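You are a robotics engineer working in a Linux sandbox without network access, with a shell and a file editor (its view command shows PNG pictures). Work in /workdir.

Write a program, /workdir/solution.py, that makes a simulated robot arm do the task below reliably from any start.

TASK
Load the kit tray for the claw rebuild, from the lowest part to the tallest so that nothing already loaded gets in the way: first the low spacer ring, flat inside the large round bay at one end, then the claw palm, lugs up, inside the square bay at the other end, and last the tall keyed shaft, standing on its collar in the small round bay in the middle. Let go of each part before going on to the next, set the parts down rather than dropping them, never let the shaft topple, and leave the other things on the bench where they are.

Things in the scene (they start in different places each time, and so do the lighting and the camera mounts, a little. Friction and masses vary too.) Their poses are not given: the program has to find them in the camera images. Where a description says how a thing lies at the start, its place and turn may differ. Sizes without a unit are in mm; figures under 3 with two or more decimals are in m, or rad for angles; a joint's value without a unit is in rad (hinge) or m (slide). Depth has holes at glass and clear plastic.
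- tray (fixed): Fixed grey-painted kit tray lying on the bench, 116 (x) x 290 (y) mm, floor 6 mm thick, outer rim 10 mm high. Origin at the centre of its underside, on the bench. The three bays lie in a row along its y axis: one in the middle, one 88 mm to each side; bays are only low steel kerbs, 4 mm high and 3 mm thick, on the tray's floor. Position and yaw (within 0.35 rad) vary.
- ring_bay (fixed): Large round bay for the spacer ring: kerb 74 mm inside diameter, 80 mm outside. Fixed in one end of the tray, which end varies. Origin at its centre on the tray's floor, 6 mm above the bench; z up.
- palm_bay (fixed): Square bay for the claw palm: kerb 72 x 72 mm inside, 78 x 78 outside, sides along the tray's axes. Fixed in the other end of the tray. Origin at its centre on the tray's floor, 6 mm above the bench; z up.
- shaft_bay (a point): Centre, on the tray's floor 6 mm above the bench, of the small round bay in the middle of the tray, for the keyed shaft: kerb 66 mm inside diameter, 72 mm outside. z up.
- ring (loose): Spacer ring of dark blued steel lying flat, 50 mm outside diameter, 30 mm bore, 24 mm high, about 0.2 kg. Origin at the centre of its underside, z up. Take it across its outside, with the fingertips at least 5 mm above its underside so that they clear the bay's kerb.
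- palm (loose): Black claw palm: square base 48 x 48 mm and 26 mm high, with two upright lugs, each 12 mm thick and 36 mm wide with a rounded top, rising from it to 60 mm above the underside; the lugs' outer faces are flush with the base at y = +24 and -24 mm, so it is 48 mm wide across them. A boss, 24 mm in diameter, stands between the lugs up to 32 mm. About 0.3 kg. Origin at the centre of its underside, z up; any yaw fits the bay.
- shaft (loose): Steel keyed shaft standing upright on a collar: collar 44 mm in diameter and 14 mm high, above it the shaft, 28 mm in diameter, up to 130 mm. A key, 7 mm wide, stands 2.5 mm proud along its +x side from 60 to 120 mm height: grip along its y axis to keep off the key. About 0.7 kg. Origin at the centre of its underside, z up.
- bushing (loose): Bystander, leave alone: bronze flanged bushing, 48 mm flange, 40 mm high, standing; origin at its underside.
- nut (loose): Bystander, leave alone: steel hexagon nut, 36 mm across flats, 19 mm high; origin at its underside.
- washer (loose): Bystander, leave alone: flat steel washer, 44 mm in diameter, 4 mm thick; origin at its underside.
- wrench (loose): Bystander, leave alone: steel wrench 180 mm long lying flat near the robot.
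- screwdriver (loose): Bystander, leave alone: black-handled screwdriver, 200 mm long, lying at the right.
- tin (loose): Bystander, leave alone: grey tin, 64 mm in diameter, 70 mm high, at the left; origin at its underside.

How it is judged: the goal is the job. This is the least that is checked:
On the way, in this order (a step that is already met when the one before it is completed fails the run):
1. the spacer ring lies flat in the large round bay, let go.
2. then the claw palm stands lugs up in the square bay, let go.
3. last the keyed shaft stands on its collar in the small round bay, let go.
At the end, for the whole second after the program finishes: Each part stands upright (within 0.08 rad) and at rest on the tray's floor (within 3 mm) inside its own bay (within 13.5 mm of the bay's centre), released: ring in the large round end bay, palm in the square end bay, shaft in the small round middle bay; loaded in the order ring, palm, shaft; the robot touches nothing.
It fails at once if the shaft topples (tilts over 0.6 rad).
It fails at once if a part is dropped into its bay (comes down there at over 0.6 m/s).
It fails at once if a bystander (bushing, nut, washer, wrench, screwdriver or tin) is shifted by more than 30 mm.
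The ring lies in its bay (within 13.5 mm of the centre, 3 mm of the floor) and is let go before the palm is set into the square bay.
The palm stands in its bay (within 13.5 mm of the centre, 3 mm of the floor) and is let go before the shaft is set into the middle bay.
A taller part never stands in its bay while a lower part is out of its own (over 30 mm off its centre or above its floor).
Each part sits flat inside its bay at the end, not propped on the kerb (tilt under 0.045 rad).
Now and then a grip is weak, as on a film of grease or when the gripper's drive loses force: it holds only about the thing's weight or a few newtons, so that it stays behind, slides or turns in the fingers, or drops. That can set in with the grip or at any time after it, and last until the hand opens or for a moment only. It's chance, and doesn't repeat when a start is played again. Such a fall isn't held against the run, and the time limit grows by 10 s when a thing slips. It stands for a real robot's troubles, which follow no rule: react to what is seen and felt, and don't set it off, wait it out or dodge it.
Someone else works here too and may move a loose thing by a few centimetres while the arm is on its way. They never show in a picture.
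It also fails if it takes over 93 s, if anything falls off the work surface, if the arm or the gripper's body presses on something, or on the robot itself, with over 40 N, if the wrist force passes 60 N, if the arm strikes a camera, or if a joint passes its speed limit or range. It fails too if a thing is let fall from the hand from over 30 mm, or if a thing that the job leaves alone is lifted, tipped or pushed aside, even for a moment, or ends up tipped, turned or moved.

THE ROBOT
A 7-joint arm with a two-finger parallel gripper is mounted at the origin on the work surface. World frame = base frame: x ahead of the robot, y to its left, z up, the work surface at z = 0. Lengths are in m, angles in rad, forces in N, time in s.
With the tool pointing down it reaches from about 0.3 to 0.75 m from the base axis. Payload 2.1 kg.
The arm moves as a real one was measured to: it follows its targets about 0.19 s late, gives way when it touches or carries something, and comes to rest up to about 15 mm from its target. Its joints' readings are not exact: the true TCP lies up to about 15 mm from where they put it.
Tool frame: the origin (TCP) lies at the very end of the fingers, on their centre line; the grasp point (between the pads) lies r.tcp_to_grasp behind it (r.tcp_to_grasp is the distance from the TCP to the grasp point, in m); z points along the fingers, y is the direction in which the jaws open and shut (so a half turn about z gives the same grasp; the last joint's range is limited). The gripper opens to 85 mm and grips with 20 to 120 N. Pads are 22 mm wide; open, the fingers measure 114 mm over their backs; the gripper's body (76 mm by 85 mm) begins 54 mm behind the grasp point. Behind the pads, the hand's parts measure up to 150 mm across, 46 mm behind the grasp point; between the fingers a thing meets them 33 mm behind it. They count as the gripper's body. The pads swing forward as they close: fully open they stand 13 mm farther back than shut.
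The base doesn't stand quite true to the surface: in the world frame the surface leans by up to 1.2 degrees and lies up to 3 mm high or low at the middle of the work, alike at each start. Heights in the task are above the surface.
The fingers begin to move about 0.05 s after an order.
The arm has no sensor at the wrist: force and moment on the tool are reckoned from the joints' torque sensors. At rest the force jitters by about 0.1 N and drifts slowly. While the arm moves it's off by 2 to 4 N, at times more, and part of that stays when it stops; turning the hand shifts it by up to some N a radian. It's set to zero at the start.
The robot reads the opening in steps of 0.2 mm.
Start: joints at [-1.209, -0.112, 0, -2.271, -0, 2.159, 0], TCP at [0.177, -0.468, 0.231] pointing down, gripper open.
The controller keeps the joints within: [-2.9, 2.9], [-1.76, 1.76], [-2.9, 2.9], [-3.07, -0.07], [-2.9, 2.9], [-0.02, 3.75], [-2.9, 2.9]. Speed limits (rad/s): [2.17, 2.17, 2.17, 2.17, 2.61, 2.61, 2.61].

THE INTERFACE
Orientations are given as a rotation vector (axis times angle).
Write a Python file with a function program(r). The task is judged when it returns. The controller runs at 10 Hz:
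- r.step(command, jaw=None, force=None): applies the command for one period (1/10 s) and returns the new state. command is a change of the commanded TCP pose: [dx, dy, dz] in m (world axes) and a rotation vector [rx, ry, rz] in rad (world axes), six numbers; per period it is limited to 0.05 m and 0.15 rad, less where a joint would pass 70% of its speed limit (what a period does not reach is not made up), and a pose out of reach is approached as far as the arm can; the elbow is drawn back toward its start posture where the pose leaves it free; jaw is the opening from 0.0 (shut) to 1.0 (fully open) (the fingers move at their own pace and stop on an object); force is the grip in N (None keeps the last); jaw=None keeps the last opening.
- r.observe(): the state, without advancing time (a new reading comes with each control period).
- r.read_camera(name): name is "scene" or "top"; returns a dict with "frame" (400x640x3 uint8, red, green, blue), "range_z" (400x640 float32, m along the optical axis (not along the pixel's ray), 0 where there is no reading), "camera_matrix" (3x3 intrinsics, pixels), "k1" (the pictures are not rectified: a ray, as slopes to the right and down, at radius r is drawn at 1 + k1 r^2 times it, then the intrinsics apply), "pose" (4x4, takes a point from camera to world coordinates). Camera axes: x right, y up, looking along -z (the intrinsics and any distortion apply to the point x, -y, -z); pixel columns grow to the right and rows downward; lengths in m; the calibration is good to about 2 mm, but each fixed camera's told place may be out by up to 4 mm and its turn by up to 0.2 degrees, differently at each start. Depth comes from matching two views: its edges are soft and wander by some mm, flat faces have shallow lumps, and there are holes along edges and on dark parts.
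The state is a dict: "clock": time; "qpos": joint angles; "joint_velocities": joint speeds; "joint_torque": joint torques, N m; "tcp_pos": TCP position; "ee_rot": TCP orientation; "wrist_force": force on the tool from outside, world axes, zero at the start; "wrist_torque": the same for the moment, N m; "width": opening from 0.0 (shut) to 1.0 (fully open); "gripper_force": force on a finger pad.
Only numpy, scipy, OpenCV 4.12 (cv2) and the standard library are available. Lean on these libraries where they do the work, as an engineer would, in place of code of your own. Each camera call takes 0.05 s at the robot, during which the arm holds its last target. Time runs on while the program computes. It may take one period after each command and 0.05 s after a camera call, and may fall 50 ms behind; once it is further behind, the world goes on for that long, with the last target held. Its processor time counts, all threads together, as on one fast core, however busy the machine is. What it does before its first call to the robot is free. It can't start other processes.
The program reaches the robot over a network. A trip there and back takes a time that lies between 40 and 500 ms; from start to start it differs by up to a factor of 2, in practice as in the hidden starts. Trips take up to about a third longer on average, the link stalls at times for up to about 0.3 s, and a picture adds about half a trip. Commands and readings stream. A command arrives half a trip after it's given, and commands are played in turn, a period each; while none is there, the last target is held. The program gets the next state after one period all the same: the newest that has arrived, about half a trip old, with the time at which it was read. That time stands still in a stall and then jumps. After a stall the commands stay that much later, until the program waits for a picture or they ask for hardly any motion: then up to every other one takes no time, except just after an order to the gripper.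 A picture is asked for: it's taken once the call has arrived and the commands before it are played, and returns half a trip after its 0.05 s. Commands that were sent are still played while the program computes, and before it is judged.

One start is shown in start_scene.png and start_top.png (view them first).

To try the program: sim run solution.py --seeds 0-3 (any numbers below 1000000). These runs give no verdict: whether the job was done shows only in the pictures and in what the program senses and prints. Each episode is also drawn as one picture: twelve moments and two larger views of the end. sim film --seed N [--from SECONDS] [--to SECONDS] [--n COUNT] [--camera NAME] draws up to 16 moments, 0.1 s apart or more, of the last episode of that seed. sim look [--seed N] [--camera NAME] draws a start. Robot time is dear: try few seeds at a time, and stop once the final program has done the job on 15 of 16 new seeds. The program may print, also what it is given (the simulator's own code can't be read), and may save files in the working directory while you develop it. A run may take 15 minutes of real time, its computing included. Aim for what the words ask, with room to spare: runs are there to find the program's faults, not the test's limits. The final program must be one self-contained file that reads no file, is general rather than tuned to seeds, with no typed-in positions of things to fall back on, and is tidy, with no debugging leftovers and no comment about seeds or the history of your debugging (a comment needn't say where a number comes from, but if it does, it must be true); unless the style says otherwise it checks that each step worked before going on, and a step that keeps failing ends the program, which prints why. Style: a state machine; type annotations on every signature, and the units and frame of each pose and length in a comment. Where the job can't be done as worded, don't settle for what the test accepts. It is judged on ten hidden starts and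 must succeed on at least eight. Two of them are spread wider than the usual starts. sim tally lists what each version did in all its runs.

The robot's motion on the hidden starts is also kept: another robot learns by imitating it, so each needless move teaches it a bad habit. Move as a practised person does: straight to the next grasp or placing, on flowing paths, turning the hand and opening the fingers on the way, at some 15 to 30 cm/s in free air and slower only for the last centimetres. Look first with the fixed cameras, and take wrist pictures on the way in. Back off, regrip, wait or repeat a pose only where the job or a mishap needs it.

View /workdir/start_scene.png

View /workdir/start_top.png

```bash
cd /workdir; ls -la; sim --help; sim run --help; sim look --help; sim film --help; python3 -V; nproc; python3 -c "import matplotlib; print(matplotlib.__version__)"
```

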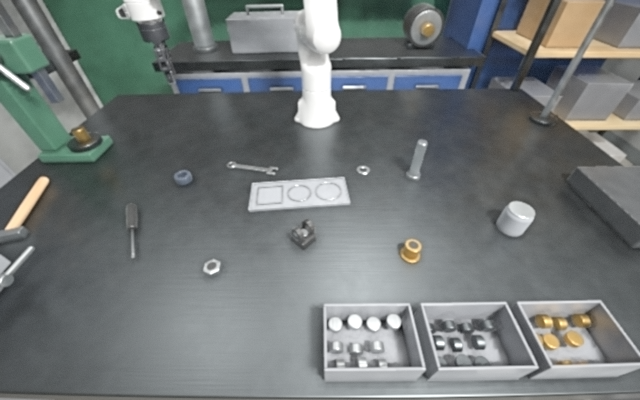

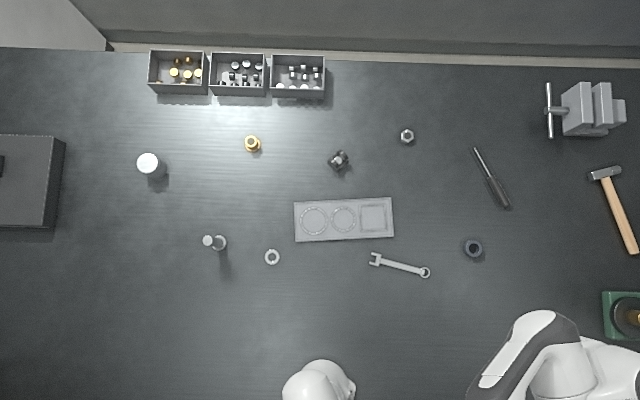

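```text
total 656
drwxr-xr-x  3 agent agent   4096 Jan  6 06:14 .
drwxr-xr-x 23 root  root    4096 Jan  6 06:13 ..
drwxr-xr-x  2 agent agent   4096 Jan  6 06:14 pics
-rw-r--r--  1 agent agent 330171 Jan  1  1970 start_scene.png
-rw-r--r--  1 agent agent 326305 Jan  1  1970 start_top.png
usage: sim [-h] {run,look,film,tally} ...

positional arguments:
  {run,look,film,tally}

options:
  -h, --help            show this help message and exit
usage: sim run [-h] [--seeds SEEDS] [--film] program

positional arguments:
  program

options:
  -h, --help     show this help message and exit
  --seeds SEEDS
  --film
usage: sim look [-h] [--seed SEED] [--camera CAMERA]

options:
  -h, --help       show this help message and exit
  --seed SEED
  --camera CAMERA
usage: sim film [-h] [--seed SEED] [--from START] [--to STOP] [--n N]
                [--camera CAMERA]

options:
  -h, --help       show this help message and exit
  --seed SEED
  --from START
  --to STOP
  --n N
  --camera CAMERA
Python 3.13.15
4
Traceback (most recent call last):
  File "<string>", line 1, in <module>
    import matplotlib; print(matplotlib.__version__)
    ^^^^^^^^^^^^^^^^^
ModuleNotFoundError: No module named 'matplotlib'
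```

```bash
cd /workdir; mkdir -p data dev; cat > dev/cap.py <<'E'
import pickle, time, os
def program(r):
    d={'obs':r.observe(),'t2g':r.tcp_to_grasp}
    print([a for a in dir(r) if not a.startswith('_')], r.tcp_to_grasp)
    for k in range(2):
        for n in ('top','scene'):
            d[n+str(k)]=r.read_camera(n)
            print(n, r.observe()['clock'])
    i=len(os.listdir('data'))
    pickle.dump(d,open(f'data/s{i:02d}.pkl','wb'))
    if i==0: print(d['obs'])
    for n in ('top0','scene0'): print({k:v for k,v in d[n].items() if k not in('frame','range_z')})
E
sim run dev/cap.py --seeds 0-7; ls data pics
```

```text
seed 0: ran (1.92 s)
  peaks (forces smoothed over 0.04 s; joint_speed as a share of its limit): {'wrist_N': 0.06, 'joint_speed': 0.0}
  printed:
    ['PlanningError', 'observe', 'read_camera', 'step', 'tcp_to_grasp'] 0.0187
    top 0.125
    scene 0.2583
    top 0.4417
    scene 0.5833
    {'camera_matrix': array([[399.46118977,   0.        , 324.92877478],
           [  0.        , 399.46118977, 202.96278467],
           [  0.        ,   0.        ,   1.        ]]), 'k1': 0.023821433166799064, 'pose': array([[-5.88480587e-03,  9.85472676e-01, -1.69732067e-01,
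             3.27237243e-01],
           [-9.99971630e-01, -6.59746347e-03, -3.63502943e-03,
            -8.98794410e-04],
           [-4.70202329e-03,  1.69705860e-01,  9.85483542e-01,
             1.16165694e+00],
           [ 0.00000000e+00,  0.00000000e+00,  0.00000000e+00,
             1.00000000e+00]])}
    {'camera_matrix': array([[270.51105654,   0.        , 318.00639757],
           [  0.        , 270.51105654, 201.5442886 ],
           [  0.        ,   0.        ,   1.        ]]), 'k1': -0.01874940400063532, 'pose': array([[-0.01395991, -0.71374197,  0.70026961,  1.05168992],
           [ 0.99983549, -0.01807504,  0.00150899,  0.0191048 ],
           [ 0.01158037,  0.70017547,  0.71387688,  0.58136059],
           [ 0.        ,  0.        ,  0.        ,  1.        ]])}
seed 1: ran (1.89 s)
  peaks (forces smoothed over 0.04 s; joint_speed as a share of its limit): {'wrist_N': 0.06, 'joint_speed': 0.0}
  printed:
    ['PlanningError', 'observe', 'read_camera', 'step', 'tcp_to_grasp'] 0.0187
    top 0.1083
    scene 0.2667
    top 0.4083
    scene 0.5583
    {'camera_matrix': array([[399.46118977,   0.        , 324.92877478],
           [  0.        , 399.46118977, 202.96278467],
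           [  0.        ,   0.        ,   1.        ]]), 'k1': 0.023821433166799064, 'pose': array([[-0.01994681,  0.98383771, -0.177948  ,  0.31222729],
           [-0.99975439, -0.02134675, -0.00595581,  0.00876832],
           [-0.00965816,  0.17778549,  0.98402187,  1.18438384],
           [ 0.        ,  0.        ,  0.        ,  1.        ]])}
    {'camera_matrix': array([[270.51105654,   0.        , 318.00639757],
           [  0.        , 270.51105654, 201.5442886 ],
           [  0.        ,   0.        ,   1.        ]]), 'k1': -0.01874940400063532, 'pose': array([[ 0.04320579, -0.68922572,  0.72325733,  1.05358186],
           [ 0.99897553,  0.02005116, -0.0405689 , -0.00265087],
           [ 0.01345898,  0.72426919,  0.68938596,  0.54475446],
           [ 0.        ,  0.        ,  0.        ,  1.        ]])}
seed 2: ran (1.88 s)
  peaks (forces smoothed over 0.04 s; joint_speed as a share of its limit): {'wrist_N': 0.06, 'joint_speed': 0.0}
  printed:
    ['PlanningError', 'observe', 'read_camera', 'step', 'tcp_to_grasp'] 0.0187
    top 0.1083
    scene 0.2667
    top 0.4083
    scene 0.55
    {'camera_matrix': array([[399.46118977,   0.        , 324.92877478],
           [  0.        , 399.46118977, 202.96278467],
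           [  0.        ,   0.        ,   1.        ]]), 'k1': 0.023821433166799064, 'pose': array([[ 0.01475617,  0.98487661, -0.17262771,  0.3219065 ],
           [-0.99966237,  0.01822402,  0.0185209 ,  0.02665934],
           [ 0.02138677,  0.17229613,  0.984813  ,  1.18756786],
           [ 0.        ,  0.        ,  0.        ,  1.        ]])}
    {'camera_matrix': array([[270.51105654,   0.        , 318.00639757],
           [  0.        , 270.51105654, 201.5442886 ],
           [  0.        ,   0.        ,   1.        ]]), 'k1': -0.01874940400063532, 'pose': array([[-0.0281185 , -0.70427772,  0.7093675 ,  1.07162699],
           [ 0.99955071, -0.01244156,  0.02726874,  0.02373146],
           [-0.01037913,  0.70981554,  0.70431113,  0.56912341],
           [ 0.        ,  0.        ,  0.        ,  1.        ]])}
seed 3: ran (1.75 s)
  peaks (forces smoothed over 0.04 s; joint_speed as a share of its limit): {'wrist_N': 0.06, 'joint_speed': 0.0}
  printed:
    ['PlanningError', 'observe', 'read_camera', 'step', 'tcp_to_grasp'] 0.0187
    top 0.0917
    scene 0.2083
    top 0.325
    scene 0.4333
    {'clock': 0.0, 'qpos': array([-1.20898858e+00, -1.12377980e-01,  5.58921588e-04, -2.27016941e+00,
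            3.26894674e-05,  2.15940531e+00,  1.12905356e-05]), 'joint_velocities': array([ 0.00018799,  0.00135576, -0.00042065, -0.00166033, -0.00067235,
           -0.00182457,  0.00028383]), 'joint_torque': array([-1.08781022e-01, -2.58013887e+01, -2.48031141e-01,  2.22510859e+01,
            5.85807157e-01,  2.38600486e+00,  2.40935127e-02]), 'tcp_pos': array([ 0.17738773, -0.46791493,  0.23200817]), 'ee_rot': array([ 2.58456026e+00, -1.78429401e+00,  2.05395379e-03]), 'wrist_force': array([0., 0., 0.]), 'wrist_torque': array([-0.00157591, -0.0021908 , -0.00335011]), 'gripper_force': 0.0, 'width': 1.0012295081967213}
    {'camera_matrix': array([[399.46118977,   0.        , 324.92877478],
           [  0.        , 399.46118977, 202.96278467],
           [  0.        ,   0.        ,   1.        ]]), 'k1': 0.023821433166799064, 'pose': array([[ 0.02310736,  0.98938712, -0.14345444,  0.3351702 ],
           [-0.99962584,  0.020765  , -0.01780423,  0.00972816],
           [-0.01463645,  0.14381218,  0.98949676,  1.1887747 ],
           [ 0.        ,  0.        ,  0.        ,  1.        ]])}
    {'camera_matrix': array([[270.51105654,   0.        , 318.00639757],
           [  0.        , 270.51105654, 201.5442886 ],
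           [  0.        ,   0.        ,   1.        ]]), 'k1': -0.01874940400063532, 'pose': array([[-0.00548218, -0.70591673,  0.70827362,  1.07020112],
           [ 0.99998413, -0.00479023,  0.00296578,  0.00783189],
           [ 0.00129921,  0.70827864,  0.70593179,  0.57014951],
           [ 0.        ,  0.        ,  0.        ,  1.        ]])}
seed 4: ran (1.77 s)
  peaks (forces smoothed over 0.04 s; joint_speed as a share of its limit): {'wrist_N': 0.06, 'joint_speed': 0.0}
  printed:
    ['PlanningError', 'observe', 'read_camera', 'step', 'tcp_to_grasp'] 0.0187
    top 0.1
    scene 0.2083
    top 0.325
    scene 0.45
    {'camera_matrix': array([[399.46118977,   0.        , 324.92877478],
           [  0.        , 399.46118977, 202.96278467],
           [  0.        ,   0.        ,   1.        ]]), 'k1': 0.023821433166799064, 'pose': array([[ 0.01313254,  0.98365976, -0.17955782,  0.3128774 ],
           [-0.99971564,  0.00934192, -0.02194019, -0.00407219],
           [-0.01990427,  0.17979489,  0.98350273,  1.18856113],
           [ 0.        ,  0.        ,  0.        ,  1.        ]])}
    {'camera_matrix': array([[270.51105654,   0.        , 318.00639757],
           [  0.        , 270.51105654, 201.5442886 ],
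           [  0.        ,   0.        ,   1.        ]]), 'k1': -0.01874940400063532, 'pose': array([[ 1.49699931e-03, -6.82469707e-01,  7.30912347e-01,
             1.06798420e+00],
           [ 9.99998872e-01,  1.11208012e-03, -1.00974710e-03,
             3.35341453e-02],
           [-1.23711284e-04,  7.30913034e-01,  6.82470601e-01,
             5.68250270e-01],
           [ 0.00000000e+00,  0.00000000e+00,  0.00000000e+00,
             1.00000000e+00]])}
seed 5: ran (1.75 s)
  peaks (forces smoothed over 0.04 s; joint_speed as a share of its limit): {'wrist_N': 0.06, 'joint_speed': 0.0}
  printed:
    ['PlanningError', 'observe', 'read_camera', 'step', 'tcp_to_grasp'] 0.0187
    top 0.0917
    scene 0.2
    top 0.3167
    scene 0.4333
    {'camera_matrix': array([[399.46118977,   0.        , 324.92877478],
           [  0.        , 399.46118977, 202.96278467],
           [  0.        ,   0.        ,   1.        ]]), 'k1': 0.023821433166799064, 'pose': array([[-0.0147081 ,  0.98616812, -0.16509426,  0.32113355],
           [-0.99984193, -0.01285595,  0.01228174,  0.0213213 ],
           [ 0.00998942,  0.1652488 ,  0.98620132,  1.17580629],
           [ 0.        ,  0.        ,  0.        ,  1.        ]])}
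    {'camera_matrix': array([[270.51105654,   0.        , 318.00639757],
           [  0.        , 270.51105654, 201.5442886 ],
           [  0.        ,   0.        ,   1.        ]]), 'k1': -0.01874940400063532, 'pose': array([[-0.01136478, -0.70583454,  0.70828557,  1.05705395],
           [ 0.99968649, -0.02382447, -0.00770157,  0.00572418],
           [ 0.02231056,  0.70797599,  0.70588401,  0.56797199],
           [ 0.        ,  0.        ,  0.        ,  1.        ]])}
seed 6: ran (1.77 s)
  peaks (forces smoothed over 0.04 s; joint_speed as a share of its limit): {'wrist_N': 0.06, 'joint_speed': 0.0}
  printed:
    ['PlanningError', 'observe', 'read_camera', 'step', 'tcp_to_grasp'] 0.0187
    top 0.0917
    scene 0.2083
    top 0.325
    scene 0.4417
    {'camera_matrix': array([[399.46118977,   0.        , 324.92877478],
           [  0.        , 399.46118977, 202.96278467],
           [  0.        ,   0.        ,   1.        ]]), 'k1': 0.023821433166799064, 'pose': array([[ 0.01185056,  0.98816125, -0.15296046,  0.34918542],
           [-0.9999204 ,  0.01104836, -0.00609349, -0.00518157],
           [-0.00433138,  0.1530205 ,  0.98821352,  1.17658096],
           [ 0.        ,  0.        ,  0.        ,  1.        ]])}
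    {'camera_matrix': array([[270.51105654,   0.        , 318.00639757],
           [  0.        , 270.51105654, 201.5442886 ],
           [  0.        ,   0.        ,   1.        ]]), 'k1': -0.01874940400063532, 'pose': array([[ 0.02103924, -0.70699764,  0.70690288,  1.05287452],
           [ 0.99974329,  0.00893116, -0.02082256,  0.01166963],
           [ 0.00840804,  0.70715951,  0.70700406,  0.57413531],
           [ 0.        ,  0.        ,  0.        ,  1.        ]])}
seed 7: ran (1.76 s)
  peaks (forces smoothed over 0.04 s; joint_speed as a share of its limit): {'wrist_N': 0.06, 'joint_speed': 0.0}
  printed:
    ['PlanningError', 'observe', 'read_camera', 'step', 'tcp_to_grasp'] 0.0187
    top 0.1
    scene 0.2
    top 0.325
    scene 0.4417
    {'camera_matrix': array([[399.46118977,   0.        , 324.92877478],
           [  0.        , 399.46118977, 202.96278467],
           [  0.        ,   0.        ,   1.        ]]), 'k1': 0.023821433166799064, 'pose': array([[ 2.85533093e-02,  9.83196341e-01, -1.80304361e-01,
             3.09509984e-01],
           [-9.99421537e-01,  2.47464454e-02, -2.33282082e-02,
             5.07850558e-04],
           [-1.84743169e-02,  1.80866159e-01,  9.83334191e-01,
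             1.16782980e+00],
           [ 0.00000000e+00,  0.00000000e+00,  0.00000000e+00,
             1.00000000e+00]])}
    {'camera_matrix': array([[270.51105654,   0.        , 318.00639757],
           [  0.        , 270.51105654, 201.5442886 ],
           [  0.        ,   0.        ,   1.        ]]), 'k1': -0.01874940400063532, 'pose': array([[ 1.69254408e-02, -6.98616925e-01,  7.15295689e-01,
             1.04643656e+00],
           [ 9.99772478e-01,  2.11134599e-02, -3.03562499e-03,
             5.23258377e-04],
           [-1.29816279e-02,  7.15184322e-01,  6.98815328e-01,
             5.43464100e-01],
           [ 0.00000000e+00,  0.00000000e+00,  0.00000000e+00,
             1.00000000e+00]])}
8 run
data:
s00.pkl
s01.pkl
s02.pkl
s03.pkl
s04.pkl
s05.pkl
s06.pkl
s07.pkl

pics:
```

```bash
cd /workdir; cat > dev/lib.py <<'E'
import pickle, numpy as np, cv2
def load(i): return pickle.load(open(f'/workdir/data/s{i:02d}.pkl','rb'))
def cloud(c):
    K=c['camera_matrix'];v,u=np.mgrid[:400,:640]
    xd=(u-K[0,2])/K[0,0];yd=(v-K[1,2])/K[1,1];x,y=xd,yd
    for _ in range(5):
        f=1+c['k1']*(x*x+y*y);x=xd/f;y=yd/f
    z=c['range_z'];P=np.stack([x*z,-y*z,-z],-1)
    return P@c['pose'][:3,:3].T+c['pose'][:3,3], z>0
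def proj(c,P):
    q=(P-c['pose'][:3,3])@c['pose'][:3,:3];x=q[...,0]/-q[...,2];y=q[...,1]/q[...,2]
    f=1+c['k1']*(x*x+y*y);K=c['camera_matrix']
    return np.stack([K[0,0]*x*f+K[0,2],K[1,1]*y*f+K[1,2]],-1)
def plane(P,ok):
    m=ok&(P[...,0]>.2)&(P[...,0]<.75)&(abs(P[...,1])<.5)&(abs(P[...,2])<.03)
    Q=P[m];A=np.c_[Q[:,:2],np.ones(len(Q))];w=np.ones(len(Q),bool)
    for t in(.01,.005,.003,.003):
        c=np.linalg.lstsq(A[w],Q[w,2],rcond=None)[0];w=abs(A@c-Q[:,2])<t
    return c,np.std((A@c-Q[:,2])[w])
E
cat > dev/v1.py <<'E'
from lib import *
import sys
for i in range(8):
    d=load(i);rows=[]
    for n,(x0,x1,y0,y1) in (('top0',(130,530,100,320)),('scene0',(130,530,110,330))):
        c=d[n];P,ok=cloud(c);pl,s=plane(P,ok);print(i,n,pl.round(4),round(s,4), round(pl@[.5,0,1],4))
        h=P[...,2]-P[...,0]*pl[0]-P[...,1]*pl[1]-pl[2]
        im=cv2.applyColorMap(np.clip((h+.005)/.065*255,0,255).astype('u1'),cv2.COLORMAP_TURBO);im[~ok]=255
        rows.append(np.hstack([cv2.resize(a[y0:y1,x0:x1],None,fx=2.5,fy=2.5,interpolation=cv2.INTER_NEAREST) for a in(c['frame'][...,::-1],im)]))
    cv2.imwrite(f'/workdir/pics/v{i}.png',np.vstack(rows))
ims=[load(i)['top0']['frame'][40:360,60:580,::-1] for i in range(8)]
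cv2.imwrite('/workdir/pics/all.png',np.vstack([np.hstack(ims[k:k+2]) for k in range(0,8,2)]))
E
cd dev; python3 v1.py
```

View /workdir/pics/v0.png

View /workdir/pics/all.png

```text
0 top0 [0.     0.0044 0.0008] 0.0016 0.0008
0 scene0 [-0.0013  0.0055 -0.0021] 0.0012 -0.0027
1 top0 [-0.0001  0.0073  0.0006] 0.0016 0.0006
1 scene0 [-0.0058  0.0094  0.0064] 0.0012 0.0035
2 top0 [ 0.0024  0.0064 -0.0011] 0.0016 0.0001
2 scene0 [-0.002   0.0105 -0.0024] 0.0012 -0.0034
3 top0 [-0.001   0.0102 -0.0055] 0.0016 -0.006
3 scene0 [-0.0016  0.0087 -0.0054] 0.0011 -0.0062
4 top0 [-0.0002  0.0073 -0.0019] 0.0016 -0.002
4 scene0 [-0.004   0.0056  0.002 ] 0.0011 -0.0
5 top0 [-0.0009  0.006  -0.0037] 0.0016 -0.0041
5 scene0 [-0.0035  0.0077  0.0029] 0.0012 0.0011
6 top0 [ 0.0019  0.0059 -0.0009] 0.0016 0.0001
6 scene0 [-0.0045  0.0072  0.0018] 0.0011 -0.0004
7 top0 [0.0008 0.0034 0.0038] 0.0016 0.0042
7 scene0 [-0.0006  0.0065  0.0011] 0.0012 0.0007
```

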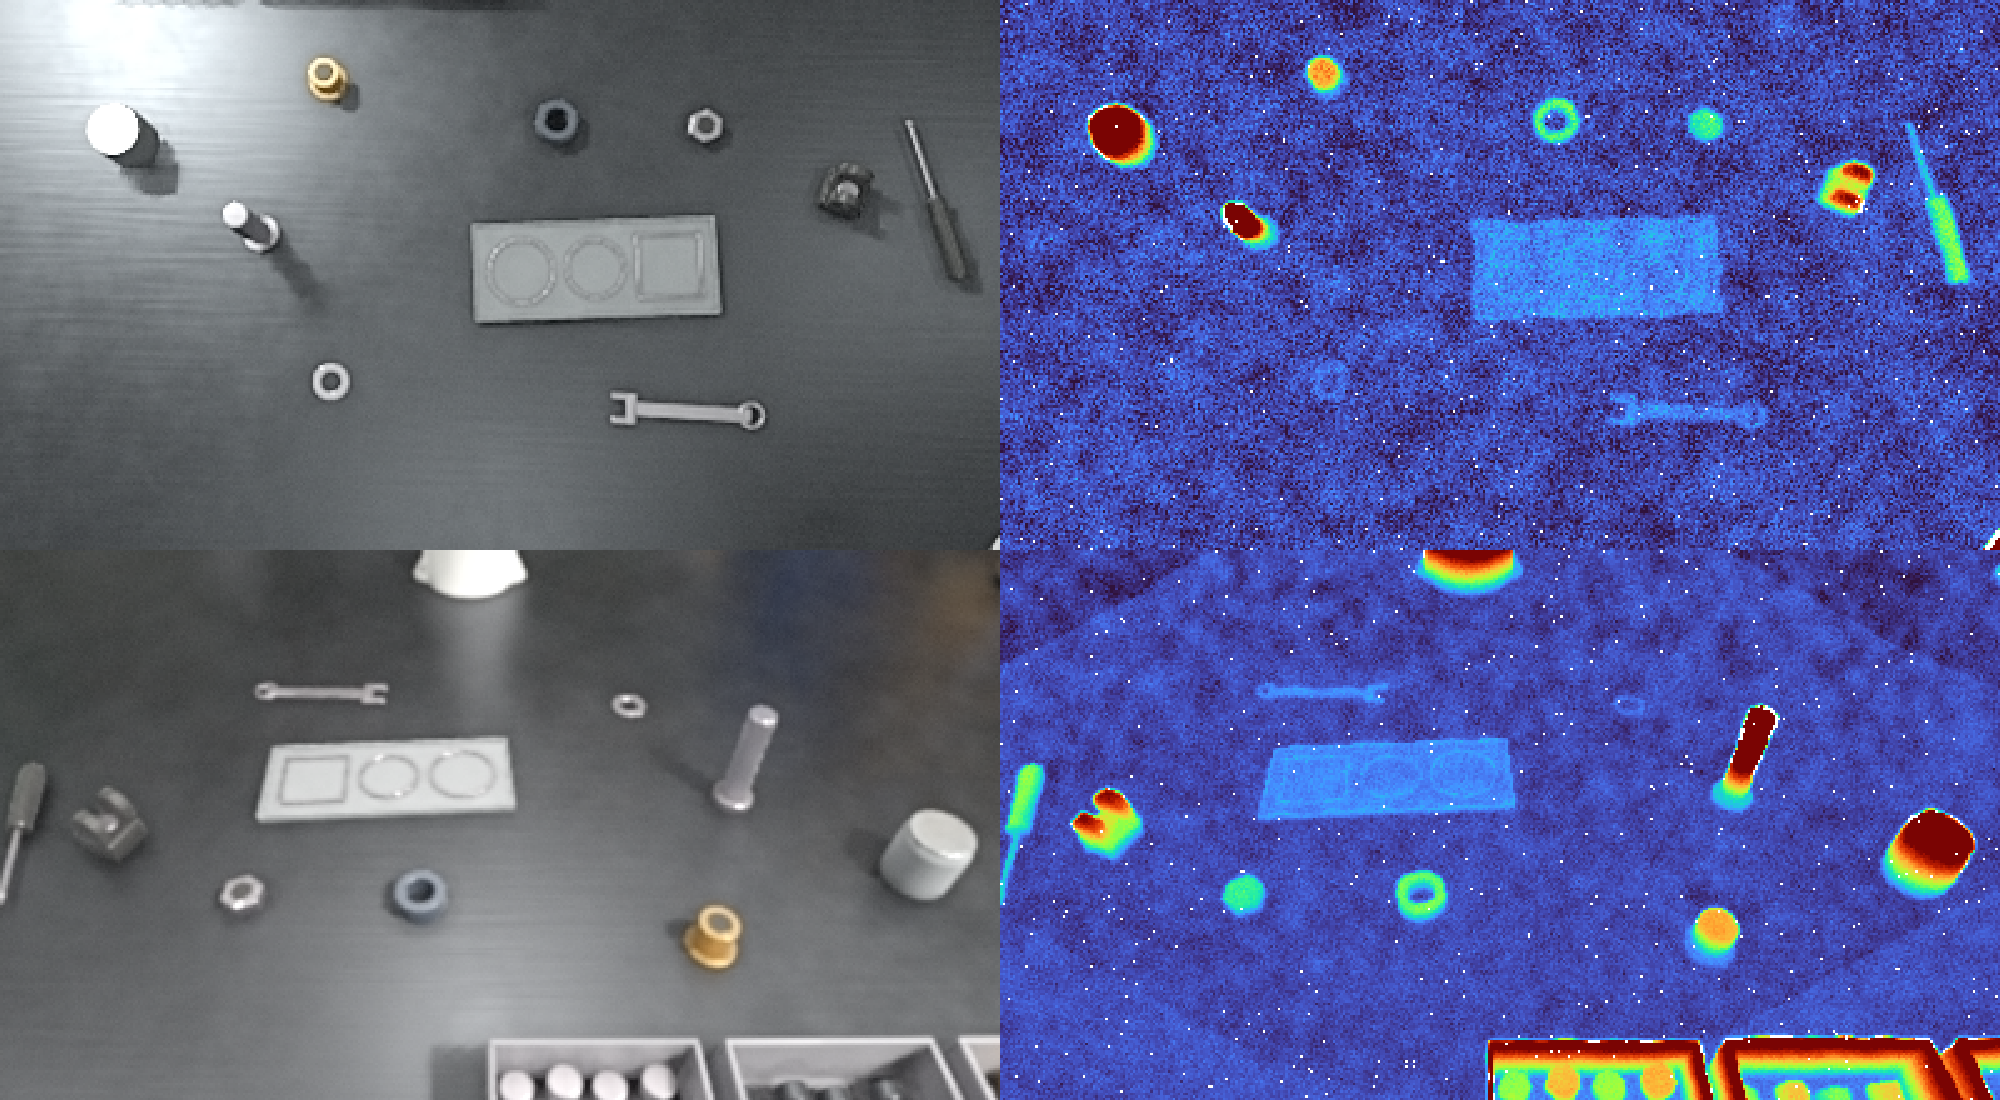

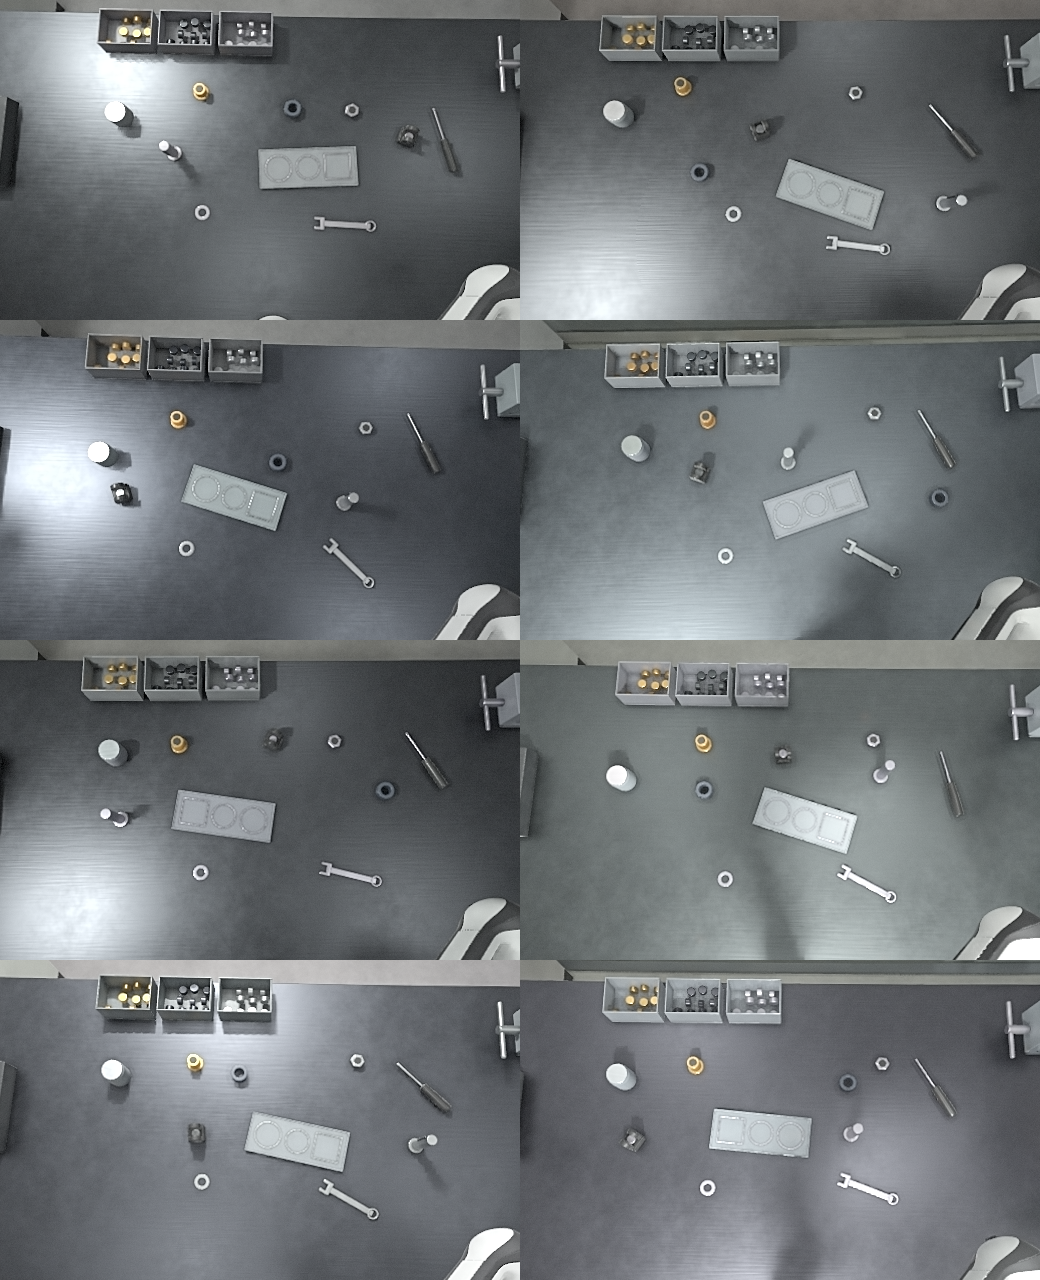

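```bash
cd /workdir/dev; cat > v2.py <<'E'
from lib import *
cols=[]
for i in range(8):
    d=load(i);rows=[]
    for n in ('top','scene'):
        c=d[n+'0'];P,ok=cloud(c);pl,s=plane(P,ok)
        h=P[...,2]-P[...,0]*pl[0]-P[...,1]*pl[1]-pl[2]
        m=ok&(h>.12)&(h<.14)&(P[...,0]>.25)&(P[...,0]<.75)&(abs(P[...,1])<.5)
        p=np.median(P[m],0);print(i,n,p.round(3),m.sum())
        u,v=proj(c,p-[0,0,.06]).astype(int)
        f=(c['frame'].astype(float)+d[n+'1']['frame'])/2
        a=f[v-(28 if n=='scene' else 18):v+(28 if n=='scene' else 18),u-20:u+20,::-1].astype('u1')
        rows.append(cv2.resize(a,None,fx=12,fy=12,interpolation=cv2.INTER_CUBIC))
    cols.append(np.vstack(rows))
cv2.imwrite('../pics/z0.png',np.hstack(cols[:4]));cv2.imwrite('../pics/z1.png',np.hstack(cols[4:]))
E
python3 v2.py
```

View /workdir/pics/z0.png

View /workdir/pics/z1.png

```text
0 top [0.529 0.3   0.13 ] 53
0 scene [0.535 0.304 0.127] 69
1 top [ 0.406 -0.447  0.125] 61
1 scene [ 0.407 -0.448  0.128] 57
2 top [ 0.473 -0.23   0.126] 62
2 scene [ 0.473 -0.227  0.122] 57
3 top [0.587 0.005 0.123] 63
3 scene [ 0.598 -0.     0.123] 102
4 top [0.473 0.424 0.129] 70
4 scene [0.48  0.424 0.13 ] 66
5 top [ 0.615 -0.264  0.123] 60
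5 scene [ 0.625 -0.262  0.127] 93
6 top [ 0.464 -0.406  0.124] 75
6 scene [ 0.472 -0.404  0.125] 67
7 top [ 0.499 -0.188  0.131] 54
7 scene [ 0.51  -0.187  0.128] 70
```

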